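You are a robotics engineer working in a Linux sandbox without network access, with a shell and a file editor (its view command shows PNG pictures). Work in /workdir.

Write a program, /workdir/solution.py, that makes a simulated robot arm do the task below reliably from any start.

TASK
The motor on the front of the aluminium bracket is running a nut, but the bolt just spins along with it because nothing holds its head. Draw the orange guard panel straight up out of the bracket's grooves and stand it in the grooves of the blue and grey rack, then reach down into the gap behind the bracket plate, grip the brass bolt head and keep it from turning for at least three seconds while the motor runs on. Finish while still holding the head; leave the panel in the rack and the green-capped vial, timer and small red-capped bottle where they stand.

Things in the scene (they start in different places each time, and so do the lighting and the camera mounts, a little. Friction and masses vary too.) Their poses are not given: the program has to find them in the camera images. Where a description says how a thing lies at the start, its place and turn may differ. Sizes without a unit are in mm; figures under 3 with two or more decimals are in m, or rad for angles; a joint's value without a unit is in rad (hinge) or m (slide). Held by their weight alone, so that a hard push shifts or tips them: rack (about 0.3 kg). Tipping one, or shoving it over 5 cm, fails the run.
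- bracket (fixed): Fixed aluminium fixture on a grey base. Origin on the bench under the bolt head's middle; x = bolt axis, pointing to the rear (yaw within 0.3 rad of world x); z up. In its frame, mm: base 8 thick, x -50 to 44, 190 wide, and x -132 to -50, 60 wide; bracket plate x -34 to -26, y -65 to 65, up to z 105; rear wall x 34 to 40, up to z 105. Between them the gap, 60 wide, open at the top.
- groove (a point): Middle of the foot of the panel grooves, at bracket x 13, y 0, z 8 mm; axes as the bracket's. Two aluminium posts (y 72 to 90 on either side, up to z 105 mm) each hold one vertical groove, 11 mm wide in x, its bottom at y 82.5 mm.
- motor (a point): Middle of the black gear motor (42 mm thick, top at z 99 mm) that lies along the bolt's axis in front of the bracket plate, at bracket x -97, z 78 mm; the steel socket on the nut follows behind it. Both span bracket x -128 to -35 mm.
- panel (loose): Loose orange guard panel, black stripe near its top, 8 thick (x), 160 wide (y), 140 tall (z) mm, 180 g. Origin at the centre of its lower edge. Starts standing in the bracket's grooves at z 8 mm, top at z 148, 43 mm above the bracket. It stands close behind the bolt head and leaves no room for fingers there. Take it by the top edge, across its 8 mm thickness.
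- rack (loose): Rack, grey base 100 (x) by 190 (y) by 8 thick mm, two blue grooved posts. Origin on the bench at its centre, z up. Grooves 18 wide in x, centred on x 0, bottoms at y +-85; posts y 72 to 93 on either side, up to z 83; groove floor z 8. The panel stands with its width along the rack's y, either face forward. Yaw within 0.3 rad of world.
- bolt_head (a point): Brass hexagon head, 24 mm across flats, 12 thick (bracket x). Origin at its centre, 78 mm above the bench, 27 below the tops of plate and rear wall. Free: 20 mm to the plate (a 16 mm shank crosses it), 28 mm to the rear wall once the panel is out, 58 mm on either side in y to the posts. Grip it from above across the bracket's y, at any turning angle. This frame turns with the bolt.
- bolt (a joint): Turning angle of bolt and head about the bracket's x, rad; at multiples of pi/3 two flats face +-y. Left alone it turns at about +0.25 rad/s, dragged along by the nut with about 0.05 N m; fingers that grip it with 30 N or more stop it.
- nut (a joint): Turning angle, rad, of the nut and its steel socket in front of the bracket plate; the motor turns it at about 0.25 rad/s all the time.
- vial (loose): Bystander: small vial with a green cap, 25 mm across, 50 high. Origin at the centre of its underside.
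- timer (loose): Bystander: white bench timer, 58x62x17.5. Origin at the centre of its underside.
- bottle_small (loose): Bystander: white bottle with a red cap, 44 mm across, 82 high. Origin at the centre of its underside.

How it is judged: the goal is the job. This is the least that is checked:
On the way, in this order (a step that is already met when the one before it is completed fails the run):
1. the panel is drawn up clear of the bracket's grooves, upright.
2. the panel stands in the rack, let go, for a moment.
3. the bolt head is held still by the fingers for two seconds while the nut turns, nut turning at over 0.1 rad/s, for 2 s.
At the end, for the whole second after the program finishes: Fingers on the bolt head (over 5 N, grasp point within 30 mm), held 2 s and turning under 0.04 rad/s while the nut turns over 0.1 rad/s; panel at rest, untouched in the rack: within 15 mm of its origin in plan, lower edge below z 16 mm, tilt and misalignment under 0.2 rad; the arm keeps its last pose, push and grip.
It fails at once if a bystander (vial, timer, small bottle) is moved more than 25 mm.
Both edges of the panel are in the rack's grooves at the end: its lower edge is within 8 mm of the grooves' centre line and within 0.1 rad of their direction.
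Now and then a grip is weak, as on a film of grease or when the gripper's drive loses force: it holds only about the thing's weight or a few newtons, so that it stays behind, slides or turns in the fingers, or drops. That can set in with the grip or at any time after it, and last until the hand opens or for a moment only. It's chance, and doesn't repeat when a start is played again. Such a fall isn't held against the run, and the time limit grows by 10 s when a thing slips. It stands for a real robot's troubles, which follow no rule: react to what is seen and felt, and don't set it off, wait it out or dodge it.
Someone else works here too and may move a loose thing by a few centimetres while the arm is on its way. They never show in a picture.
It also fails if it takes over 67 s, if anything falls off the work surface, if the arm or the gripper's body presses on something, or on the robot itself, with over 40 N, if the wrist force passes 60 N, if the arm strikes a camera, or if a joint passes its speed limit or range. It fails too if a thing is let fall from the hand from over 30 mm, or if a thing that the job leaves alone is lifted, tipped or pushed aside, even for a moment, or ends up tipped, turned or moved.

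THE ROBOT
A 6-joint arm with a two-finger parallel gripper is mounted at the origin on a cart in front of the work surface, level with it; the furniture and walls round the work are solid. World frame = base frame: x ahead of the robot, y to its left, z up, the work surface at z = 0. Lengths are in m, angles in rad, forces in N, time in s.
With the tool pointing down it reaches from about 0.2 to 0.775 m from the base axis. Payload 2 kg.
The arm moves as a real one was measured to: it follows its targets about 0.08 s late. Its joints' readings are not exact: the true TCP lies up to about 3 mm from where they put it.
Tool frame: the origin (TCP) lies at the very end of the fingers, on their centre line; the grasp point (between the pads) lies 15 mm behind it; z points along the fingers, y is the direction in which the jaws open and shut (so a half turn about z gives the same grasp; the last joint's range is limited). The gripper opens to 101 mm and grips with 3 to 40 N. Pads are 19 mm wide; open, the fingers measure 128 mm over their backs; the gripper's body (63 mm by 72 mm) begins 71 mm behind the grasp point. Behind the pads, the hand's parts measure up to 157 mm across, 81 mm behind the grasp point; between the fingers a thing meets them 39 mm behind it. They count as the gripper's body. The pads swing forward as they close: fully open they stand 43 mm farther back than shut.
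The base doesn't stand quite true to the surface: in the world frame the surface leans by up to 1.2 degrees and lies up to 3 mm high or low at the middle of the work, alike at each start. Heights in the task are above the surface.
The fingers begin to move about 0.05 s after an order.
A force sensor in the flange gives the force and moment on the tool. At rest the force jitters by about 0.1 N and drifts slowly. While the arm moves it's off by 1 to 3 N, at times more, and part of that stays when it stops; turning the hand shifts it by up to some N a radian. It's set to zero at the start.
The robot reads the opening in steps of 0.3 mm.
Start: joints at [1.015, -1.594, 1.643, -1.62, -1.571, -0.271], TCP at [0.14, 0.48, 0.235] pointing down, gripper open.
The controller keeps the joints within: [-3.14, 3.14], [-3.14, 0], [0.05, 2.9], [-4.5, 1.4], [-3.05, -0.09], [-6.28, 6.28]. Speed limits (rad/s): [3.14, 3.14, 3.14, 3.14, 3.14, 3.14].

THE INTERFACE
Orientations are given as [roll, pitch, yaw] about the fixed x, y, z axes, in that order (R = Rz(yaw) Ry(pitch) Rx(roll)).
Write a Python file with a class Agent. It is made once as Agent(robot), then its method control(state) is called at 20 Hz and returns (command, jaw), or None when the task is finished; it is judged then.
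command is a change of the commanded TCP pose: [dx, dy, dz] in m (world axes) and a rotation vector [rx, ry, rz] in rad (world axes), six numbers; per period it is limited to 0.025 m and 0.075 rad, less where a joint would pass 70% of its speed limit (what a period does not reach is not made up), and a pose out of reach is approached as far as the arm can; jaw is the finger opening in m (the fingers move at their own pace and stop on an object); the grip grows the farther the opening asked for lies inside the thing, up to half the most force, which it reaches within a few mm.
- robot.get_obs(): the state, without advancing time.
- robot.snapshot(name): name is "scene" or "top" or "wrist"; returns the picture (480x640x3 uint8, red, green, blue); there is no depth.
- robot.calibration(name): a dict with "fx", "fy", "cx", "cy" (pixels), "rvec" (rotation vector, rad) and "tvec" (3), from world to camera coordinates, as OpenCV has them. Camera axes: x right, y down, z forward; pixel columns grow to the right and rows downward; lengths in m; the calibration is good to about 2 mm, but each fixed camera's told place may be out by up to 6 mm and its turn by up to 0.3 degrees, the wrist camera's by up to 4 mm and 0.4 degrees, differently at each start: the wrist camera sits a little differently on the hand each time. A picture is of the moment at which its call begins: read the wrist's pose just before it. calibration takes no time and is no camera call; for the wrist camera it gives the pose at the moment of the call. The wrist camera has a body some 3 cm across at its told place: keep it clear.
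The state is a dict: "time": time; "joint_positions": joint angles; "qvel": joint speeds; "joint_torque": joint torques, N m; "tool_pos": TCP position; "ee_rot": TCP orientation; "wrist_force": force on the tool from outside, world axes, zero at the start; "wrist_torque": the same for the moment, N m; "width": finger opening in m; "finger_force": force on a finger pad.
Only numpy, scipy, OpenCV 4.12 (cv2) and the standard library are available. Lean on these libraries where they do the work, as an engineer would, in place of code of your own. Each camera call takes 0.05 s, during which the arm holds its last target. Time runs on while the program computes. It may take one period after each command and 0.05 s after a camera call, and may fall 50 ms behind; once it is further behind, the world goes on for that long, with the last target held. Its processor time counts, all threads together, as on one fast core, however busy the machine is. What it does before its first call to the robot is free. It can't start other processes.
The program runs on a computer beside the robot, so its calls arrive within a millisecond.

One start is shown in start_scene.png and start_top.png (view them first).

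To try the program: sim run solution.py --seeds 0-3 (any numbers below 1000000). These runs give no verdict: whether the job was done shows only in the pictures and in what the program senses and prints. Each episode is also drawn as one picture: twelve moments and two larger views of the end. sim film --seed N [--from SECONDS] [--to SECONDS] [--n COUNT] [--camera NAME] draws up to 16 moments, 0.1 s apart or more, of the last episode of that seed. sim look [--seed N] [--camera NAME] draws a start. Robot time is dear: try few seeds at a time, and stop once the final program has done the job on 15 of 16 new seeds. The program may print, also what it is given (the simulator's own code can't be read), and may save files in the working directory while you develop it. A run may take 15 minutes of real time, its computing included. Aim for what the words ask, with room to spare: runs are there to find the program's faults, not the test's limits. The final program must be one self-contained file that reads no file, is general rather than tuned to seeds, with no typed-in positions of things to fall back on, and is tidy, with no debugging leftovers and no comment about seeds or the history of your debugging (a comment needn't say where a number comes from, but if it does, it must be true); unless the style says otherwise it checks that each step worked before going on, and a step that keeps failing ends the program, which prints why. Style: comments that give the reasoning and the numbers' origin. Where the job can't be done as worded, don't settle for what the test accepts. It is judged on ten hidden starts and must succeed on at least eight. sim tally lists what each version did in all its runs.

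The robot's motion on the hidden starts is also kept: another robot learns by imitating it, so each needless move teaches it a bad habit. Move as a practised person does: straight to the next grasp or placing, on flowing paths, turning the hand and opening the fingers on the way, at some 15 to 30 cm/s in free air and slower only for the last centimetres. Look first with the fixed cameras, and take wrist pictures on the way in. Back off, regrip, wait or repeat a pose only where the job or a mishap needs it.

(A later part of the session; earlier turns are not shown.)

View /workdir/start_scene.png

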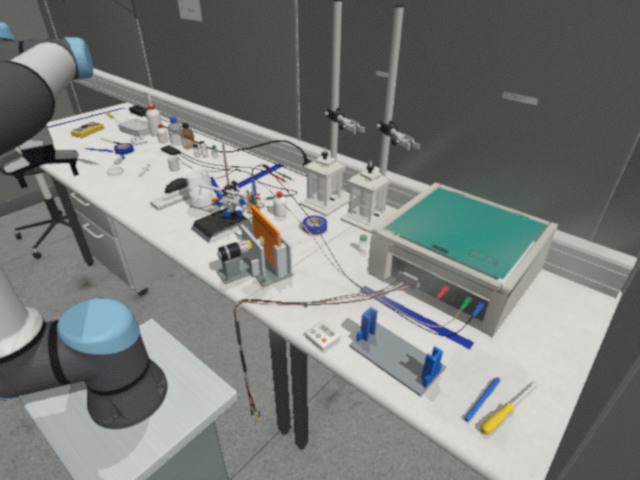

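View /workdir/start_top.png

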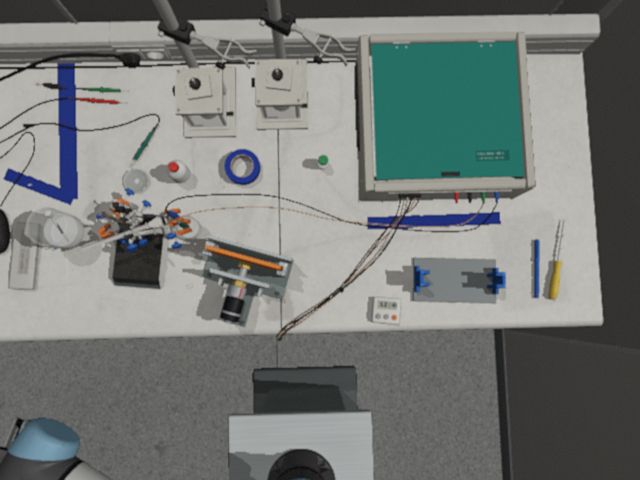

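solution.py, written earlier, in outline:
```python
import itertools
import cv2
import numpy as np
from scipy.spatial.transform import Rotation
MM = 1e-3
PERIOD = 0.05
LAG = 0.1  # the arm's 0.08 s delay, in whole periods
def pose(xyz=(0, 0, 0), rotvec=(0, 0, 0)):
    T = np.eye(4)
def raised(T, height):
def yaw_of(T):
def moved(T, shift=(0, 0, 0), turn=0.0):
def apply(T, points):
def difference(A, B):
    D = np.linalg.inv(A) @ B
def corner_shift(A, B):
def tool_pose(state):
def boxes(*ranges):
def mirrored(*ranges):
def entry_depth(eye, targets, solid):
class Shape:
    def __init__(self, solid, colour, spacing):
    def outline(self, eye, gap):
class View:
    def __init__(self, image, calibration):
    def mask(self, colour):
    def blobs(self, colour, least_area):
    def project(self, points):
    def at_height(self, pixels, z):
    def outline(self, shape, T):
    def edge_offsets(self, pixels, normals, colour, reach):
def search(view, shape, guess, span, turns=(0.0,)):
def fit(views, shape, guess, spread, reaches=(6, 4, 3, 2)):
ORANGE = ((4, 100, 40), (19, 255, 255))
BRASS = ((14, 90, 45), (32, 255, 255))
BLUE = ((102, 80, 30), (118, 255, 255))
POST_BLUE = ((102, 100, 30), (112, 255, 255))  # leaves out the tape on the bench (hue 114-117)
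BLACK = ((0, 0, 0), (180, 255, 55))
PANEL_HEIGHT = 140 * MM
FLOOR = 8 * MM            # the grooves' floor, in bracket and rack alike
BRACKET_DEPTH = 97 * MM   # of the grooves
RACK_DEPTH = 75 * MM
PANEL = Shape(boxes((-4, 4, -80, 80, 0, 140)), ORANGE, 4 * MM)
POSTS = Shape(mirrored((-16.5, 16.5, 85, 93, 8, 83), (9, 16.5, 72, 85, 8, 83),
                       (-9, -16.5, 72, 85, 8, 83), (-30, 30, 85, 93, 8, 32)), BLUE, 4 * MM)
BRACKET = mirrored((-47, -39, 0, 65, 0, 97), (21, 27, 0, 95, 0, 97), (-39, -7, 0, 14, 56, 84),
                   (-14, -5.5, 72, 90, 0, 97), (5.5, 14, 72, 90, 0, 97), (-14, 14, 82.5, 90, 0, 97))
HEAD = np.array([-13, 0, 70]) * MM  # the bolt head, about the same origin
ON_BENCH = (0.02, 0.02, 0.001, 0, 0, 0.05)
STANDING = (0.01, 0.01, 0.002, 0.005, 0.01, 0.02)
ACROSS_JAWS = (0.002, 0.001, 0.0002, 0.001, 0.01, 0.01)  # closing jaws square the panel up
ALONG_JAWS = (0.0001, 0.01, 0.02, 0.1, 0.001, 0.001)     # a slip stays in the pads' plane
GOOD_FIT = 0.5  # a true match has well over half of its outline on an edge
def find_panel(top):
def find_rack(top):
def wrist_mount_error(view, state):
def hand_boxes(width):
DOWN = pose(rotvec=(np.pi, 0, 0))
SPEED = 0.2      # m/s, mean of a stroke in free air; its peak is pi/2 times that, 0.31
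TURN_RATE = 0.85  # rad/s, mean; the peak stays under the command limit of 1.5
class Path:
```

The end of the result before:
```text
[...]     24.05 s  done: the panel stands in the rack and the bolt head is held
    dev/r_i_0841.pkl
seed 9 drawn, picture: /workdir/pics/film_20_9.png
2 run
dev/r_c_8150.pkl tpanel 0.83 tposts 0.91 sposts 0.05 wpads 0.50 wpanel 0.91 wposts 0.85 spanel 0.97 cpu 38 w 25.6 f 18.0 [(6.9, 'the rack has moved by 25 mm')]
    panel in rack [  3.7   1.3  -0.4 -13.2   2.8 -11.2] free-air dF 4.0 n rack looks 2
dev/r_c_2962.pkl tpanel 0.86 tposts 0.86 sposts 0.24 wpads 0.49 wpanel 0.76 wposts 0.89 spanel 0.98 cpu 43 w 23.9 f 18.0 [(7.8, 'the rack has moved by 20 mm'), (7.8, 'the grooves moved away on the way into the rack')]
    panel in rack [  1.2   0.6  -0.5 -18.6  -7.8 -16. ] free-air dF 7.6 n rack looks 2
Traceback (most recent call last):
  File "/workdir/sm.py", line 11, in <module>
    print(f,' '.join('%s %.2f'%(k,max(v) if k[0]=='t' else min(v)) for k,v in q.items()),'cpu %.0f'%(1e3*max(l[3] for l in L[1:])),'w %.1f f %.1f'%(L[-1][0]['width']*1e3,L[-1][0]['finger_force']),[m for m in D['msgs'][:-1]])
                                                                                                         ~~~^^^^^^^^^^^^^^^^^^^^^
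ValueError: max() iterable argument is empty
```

```bash
cd /workdir; python3 an.py dev/r_i_0841.pkl 10.4 13 1 | cut -c1-150 | tail -75; cp dev/a.png dev/b.png; python3 an.py dev/r_i_2047.pkl 2>&1 | head; python3 - <<'E'
from solution import *
import pickle
D=pickle.load(open('dev/r_i_2047.pkl','rb'));v=View.__new__(View);v.__dict__=D['views'][0]
print([(len(b),b.mean(0).round(),np.ptp(b,axis=0)) for b in v.blobs(ORANGE,100)])
m=cv2.cvtColor(v.mask(ORANGE),cv2.COLOR_GRAY2RGB)
cv2.imwrite('dev/a.png',cv2.resize(np.hstack([v.image[180:340,140:340],m[180:340,140:340]]),None,fx=4,fy=4,interpolation=cv2.INTER_NEAREST)[...,::-1])
E
```

View /workdir/dev/a.png

View /workdir/dev/b.png

```text
2.80 wrist panel [544.6    75.5     7.3     0.011   0.001   0.161] d [-0.346  1.019 -0.693  0.659  5.522  4.523] 0.92
3.15 wrist panel [544.5    74.9     7.5     0.013   0.002   0.162] d [ 0.539  0.25   0.178 -0.117  2.159  0.882] 0.89
3.75 scene posts [ 452.3   -315.6      0.3      0.      -0.      -0.249] d [0.117 0.102 0.    0.    0.    0.733] 0.96
4.20 wrist panel [544.6    75.      7.4     0.015   0.002   0.162] d [ 0.055 -0.009 -0.004 -0.486  1.454 -0.468] 0.92
4.60 wrist panel [544.4    74.8    25.7     0.016   0.004   0.162] d [-0.039 -0.219  0.033 -1.79   0.275  0.028] 0.94
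5.00 wrist panel [545.4    75.2    76.6     0.016   0.      0.162] d [-0.045  0.345 -6.396  3.933  0.358  0.088] 1.0
5.15 wrist panel [545.     74.3    19.8     0.015   0.003   0.162] d [ -0.048  -0.826 -69.762  -2.241   0.812  -0.194] 0.9
5.55 wrist panel [544.7    74.6     7.1     0.015   0.003   0.161] d [ 0.157 -0.418 -0.325 -0.546  1.794 -1.171] 0.91
5.55 wrist panel [544.7    74.7     7.3     0.006   0.002   0.162] d [ 1.014 -0.269 -0.136 -1.18  -7.019 -0.478] 0.91
6.70 wrist panel [545.     74.7     7.4     0.007   0.002   0.161] d [ 0.146 -0.235 -0.002 -0.252  1.056 -0.373] 0.93
7.10 wrist panel [544.7    74.6    25.9     0.009   0.004   0.161] d [-0.04  -0.118  0.279 -1.46   0.28   0.048] 0.95
7.50 wrist panel [545.7    75.1    82.6     0.009  -0.002   0.162] d [-0.031  0.427 -0.448  5.31   0.226  0.101] 1.0
8.70 wrist panel [505.    -95.4   110.8     0.01    0.01   -0.024] d [  0.003  -0.461 -21.39   -9.961   0.046   0.052] 0.99
8.95 wrist panel [ 489.6   -158.4    100.6      0.014    0.026   -0.09 ] d [  0.008  -2.342 -11.014 -16.304  -0.026   0.081] 0.98
9.35 scene posts [ 452.2   -315.7      0.3      0.      -0.      -0.249] d [-0.055  0.029  0.     0.     0.     0.228] 0.97
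9.80 scene posts [ 452.1   -315.8      0.3      0.      -0.      -0.248] d [-0.057 -0.126  0.     0.     0.     1.363] 0.98
9.80 wrist panel [ 451.2   -314.5    100.2      0.007   -0.02    -0.266] d [ 0.059  2.602 -1.33  23.302 -0.497  0.03 ] 1.0
9.80 wrist posts [ 450.2   -320.1      1.7      0.013    0.001   -0.267] d [ 0.401 -0.322  0.098  0.21  -0.019  2.174] 0.81
10.20 scene posts [ 452.2  -315.8     0.3     0.     -0.     -0.25] d [ 0.014 -0.104  0.     0.     0.     0.055] 0.97
11.20 wrist panel [ 452.2   -311.4     31.1     -0.001   -0.056   -0.267] d [ 0.06   8.501  0.809 58.559 -0.514  0.219] 0.89
11.85 scene posts [ 450.7   -320.7      0.3      0.      -0.      -0.251] d [-0.193 -5.159 -0.     0.     0.    -1.402] 0.98
12.30 scene posts [ 450.6   -320.6      0.3      0.      -0.      -0.251] d [-0.096 -0.001 -0.     0.     0.     0.383] 0.98
12.30 wrist panel [ 448.9   -328.5     96.6      0.022    0.029   -0.269] d [ -0.02   -4.314   0.059 -28.829   0.156   0.014] 1.0
12.30 wrist posts [ 448.8   -325.9      1.9      0.013    0.002   -0.269] d [ 0.334  0.225  0.234 -0.326 -0.045  0.069] 0.75
12.70 scene posts [ 450.7   -320.7      0.3      0.      -0.      -0.251] d [-0.04   0.005 -0.     0.     0.    -0.353] 0.97
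14.30 scene panel [ 453.    -319.3      8.2     -0.003    0.008   -0.262] d [  1.401  -1.634  -0.014  -1.538 -17.919   6.615] 0.99
24.05 scene panel [ 452.6   -320.9      8.      -0.002    0.015   -0.27 ] d [  1.805   0.239  -0.266  -8.91  -18.633  -1.83 ] 0.99
10.40 [ 452.9 -319.5  224.2] v0.03 [ 0.1 -0.2 -2.3] w6.2 f18.7 j0 cpu0 [  0.    0.1 138.9]
10.45 [ 452.9 -319.5  222.6] v0.03 [-0.5  0.1 -2.2] w6.2 f18.7 j0 cpu0 [  0.    0.1 138.9]
10.50 [ 452.9 -319.5  221.1] v0.03 [-0.6 -0.1 -2.5] w6.2 f18.7 j0 cpu0 [  0.    0.1 138.9]
10.55 [ 452.8 -319.5  219.7] v0.03 [-0.2 -0.2 -2. ] w6.2 f18.7 j0 cpu0 [  0.    0.1 138.9]
10.60 [ 452.8 -319.6  218.3] v0.03 [-0.2 -0.2 -2.2] w6.2 f18.7 j0 cpu0 [  0.    0.1 138.9]
10.65 [ 452.8 -319.5  217.1] v0.02 [-0.1 -0.3 -2.4] w6.2 f18.7 j0 cpu0 [  0.    0.1 138.9]
10.70 [ 452.8 -319.6  215.5] v0.03 [-0.2 -0.1 -1.7] w6.2 f18.7 j0 cpu0 [  0.    0.1 138.9]
10.75 [ 452.8 -319.6  212.9] v0.05 [-0.3 -0.4 -1.1] w6.2 f18.7 j0 cpu0 [  0.    0.1 138.9]
10.80 [ 452.8 -319.7  209.1] v0.08 [-0.1 -0.3 -1.8] w6.2 f18.7 j0 cpu0 [  0.    0.1 138.9]
10.85 [ 452.7 -319.7  204.2] v0.10 [ 0.1 -0.6 -0.7] w6.2 f18.7 j0 cpu0 [  0.    0.1 138.9]
10.90 [ 452.7 -319.7  198.6] v0.11 [ 0.7 -1.  -1.3] w6.2 f18.7 j0 cpu0 [  0.    0.1 138.9]
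10.95 [ 452.6 -319.6  192.3] v0.13 [ 0.4 -0.8 -1.4] w6.2 f18.7 j0 cpu0 [  0.    0.1 138.9]
11.00 [ 452.4 -319.7  185.7] v0.13 [ 0.1 -0.7 -2.4] w6.2 f18.7 j0 cpu0 [  0.    0.1 138.9]
11.05 [ 452.3 -319.7  179. ] v0.13 [-0.6 -0.  -2.7] w6.2 f18.7 j0 cpu0 [  0.    0.1 138.9]
11.10 [ 452.3 -320.3  173. ] v0.12 [-2.8 -6.5 12.2] w6.2 f20.1 j0 cpu0 [  0.    0.1 138.9]
11.15 [ 452.2 -320.2  168.4] v0.09 [-0.5 -0.4 -4.2] w6.2 f18.9 j0 cpu0 [  0.    0.1 138.9]
11.20 [ 451.8 -319.5  169.2] v0.02 [ 0.1 -0.3 -2.2] w6.2 f18.8 j0 cpu8 [  8.5   0.2 138.1]
11.30 [ 452.3 -320.4  172.8] v0.04 [-0.3 -0.7 -2.4] w6.2 f18.7 j0 cpu0 [  8.5   0.2 138.1]
11.35 [ 452.2 -320.3  173.6] v0.02 [-0.3 -0.6 -4. ] w6.2 f18.7 j0 cpu0 [  8.5   0.2 138.1]
11.40 [ 452.1 -320.2  175.7] v0.04 [-0.1 -1.3 -4.1] w6.2 f18.7 j0 cpu0 [  8.5   0.2 138.1]
11.45 [ 452.  -320.2  179.6] v0.08 [-0.7 -1.1 -3.9] w6.2 f18.7 j0 cpu0 [  8.5   0.2 138.1]
11.50 [ 452.  -320.2  185.2] v0.11 [-0.2 -1.6 -3.5] w6.2 f18.7 j0 cpu0 [  8.5   0.2 138.1]
11.55 [ 452.1 -320.3  192.1] v0.14 [-0.3 -1.3 -3.4] w6.2 f18.7 j0 cpu0 [  8.5   0.2 138.1]
11.60 [ 452.1 -320.3  199.8] v0.15 [-1.4 -2.  -2.8] w6.2 f18.7 j0 cpu0 [  8.5   0.2 138.1]
11.65 [ 452.2 -320.4  207.8] v0.16 [-1.5 -1.6 -3.7] w6.2 f18.7 j0 cpu0 [  8.5   0.2 138.1]
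11.70 [ 452.3 -320.4  215.5] v0.15 [-0.9 -1.5 -3.3] w6.2 f18.7 j0 cpu0 [  8.5   0.2 138.1]
11.75 [ 452.3 -320.6  222.3] v0.14 [-0.4 -1.3 -2.7] w6.2 f18.7 j0 cpu0 [  8.5   0.2 138.1]
11.80 [ 452.5 -320.6  227.9] v0.11 [-0.4  0.6 -1.9] w6.2 f18.8 j0 cpu0 [  8.5   0.2 138.1]
11.85 [ 452.8 -320.4  231.9] v0.08 [-0.3 -0.  -1.4] w6.2 f18.8 j0 cpu6 [  8.5   0.2 138.1]
11.95 [ 453.1 -319.8  234.9] v0.03 [ 0.3 -0.1 -2.8] w6.2 f18.7 j0 cpu0 [  8.5   0.2 138.1]
12.00 [ 453.1 -319.8  235. ] v0.00 [ 0.1 -0.5 -2.7] w6.2 f18.7 j0 cpu0 [  8.5   0.2 138.1]
12.05 [ 452.9 -320.3  234.9] v0.01 [-0.3 -0.7 -3.1] w6.2 f18.7 j0 cpu0 [  8.5   0.2 138.1]
12.10 [ 452.7 -320.8  234.9] v0.01 [-0.2 -0.2 -2.7] w6.2 f18.7 j0 cpu0 [  8.5   0.2 138.1]
12.15 [ 452.5 -321.5  234.9] v0.01 [-0.2  0.4 -3. ] w6.2 f18.7 j0 cpu0 [  8.5   0.2 138.1]
12.20 [ 452.2 -322.3  234.9] v0.02 [-0.1 -0.1 -2.5] w6.2 f18.7 j0 cpu0 [  8.5   0.2 138.1]
12.25 [ 452.  -323.2  234.9] v0.02 [ 0.3 -0.1 -3. ] w6.2 f18.7 j0 cpu0 [  8.5   0.2 138.1]
12.30 [ 451.8 -323.9  234.8] v0.01 [ 0.1  0.1 -2.4] w6.2 f18.7 j0 cpu26 [  4.2   0.1 138.3]
12.45 [ 451.6 -324.7  234.7] v0.01 [-0.1  0.6 -2. ] w6.2 f18.7 j0 cpu0 [  4.2   0.1 138.3]
12.50 [ 451.6 -324.8  234. ] v0.02 [-0.1  0.2 -2.1] w6.2 f18.7 j0 cpu0 [  4.2   0.1 138.3]
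12.55 [ 451.6 -324.8  232.7] v0.03 [ 0.2 -0.4 -2.2] w6.2 f18.7 j0 cpu0 [  4.2   0.1 138.3]
12.60 [ 451.6 -325.   231.3] v0.03 [ 0.1  0.2 -2.7] w6.2 f18.7 j0 cpu0 [  4.2   0.1 138.3]
12.65 [ 451.6 -325.2  229.8] v0.03 [-0.3 -0.5 -2.1] w6.2 f18.7 j0 cpu0 [  4.2   0.1 138.3]
12.70 [ 451.6 -325.4  228.3] v0.03 [ 0.1 -0.7 -1.8] w6.2 f18.7 j0 cpu5 [  4.2   0.1 138.3]
12.80 [ 451.5 -325.4  226.1] v0.02 [-1.  -0.2 -2.1] w6.2 f18.7 j0 cpu0 [  4.2   0.1 138.3]
12.85 [ 451.6 -325.4  225.2] v0.02 [-0.3 -0.5 -2.1] w6.2 f18.7 j0 cpu0 [  4.2   0.1 138.3]
12.90 [ 451.5 -325.4  223.8] v0.03 [-0.4 -0.6 -1.4] w6.2 f18.7 j0 cpu0 [  4.2   0.1 138.3]
12.95 [ 451.5 -325.3  222.3] v0.03 [-0.5 -0.3 -1.7] w6.2 f18.7 j0 cpu0 [  4.2   0.1 138.3]
13.00 [ 451.5 -325.3  220.8] v0.03 [-0.2 -0.3 -2.1] w6.2 f18.7 j0 cpu0 [  4.2   0.1 138.3]
0.00 top panel [494.6   100.4     7.9    -0.      0.      0.136] d [  0.597  -4.209  -0.053  -0.     -0.    -34.977] 0.47
0.00 top posts [ 436.8   -221.2      0.       0.       0.      -0.147] d [ 0.576 -0.18   0.016 -0.     0.     0.834] 0.85
0.00 top panel [494.5   102.      7.9    -0.      0.      0.128] d [  0.927  -2.412  -0.056  -0.     -0.    -43.239] 0.45
0.00 top posts [ 436.8   -221.2      0.       0.       0.      -0.148] d [ 0.65  -0.192  0.005 -0.     0.     0.423] 0.84
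0.00 top panel [494.5    94.2     8.     -0.      0.      0.165] d [-0.306 -9.914 -0.025 -0.    -0.    -6.453] 0.47
0.00 top posts [ 436.8   -221.2      0.       0.       0.      -0.147] d [ 0.475 -0.091  0.012 -0.     0.    -2.049] 0.83
0.00 top panel [494.7   100.1     7.9    -0.      0.      0.136] d [  0.798  -4.355  -0.053  -0.     -0.    -32.834] 0.47
0.00 top posts [ 436.8   -221.2      0.       0.       0.      -0.147] d [ 0.546 -0.122  0.013 -0.     0.    -1.458] 0.84
Traceback (most recent call last):
  File "/workdir/an.py", line 21, in <module>
[(105, array([181., 226.]), array([20,  9])), (104, array([109., 237.]), array([14, 14])), (569, array([245., 260.]), array([76, 23]))]
```

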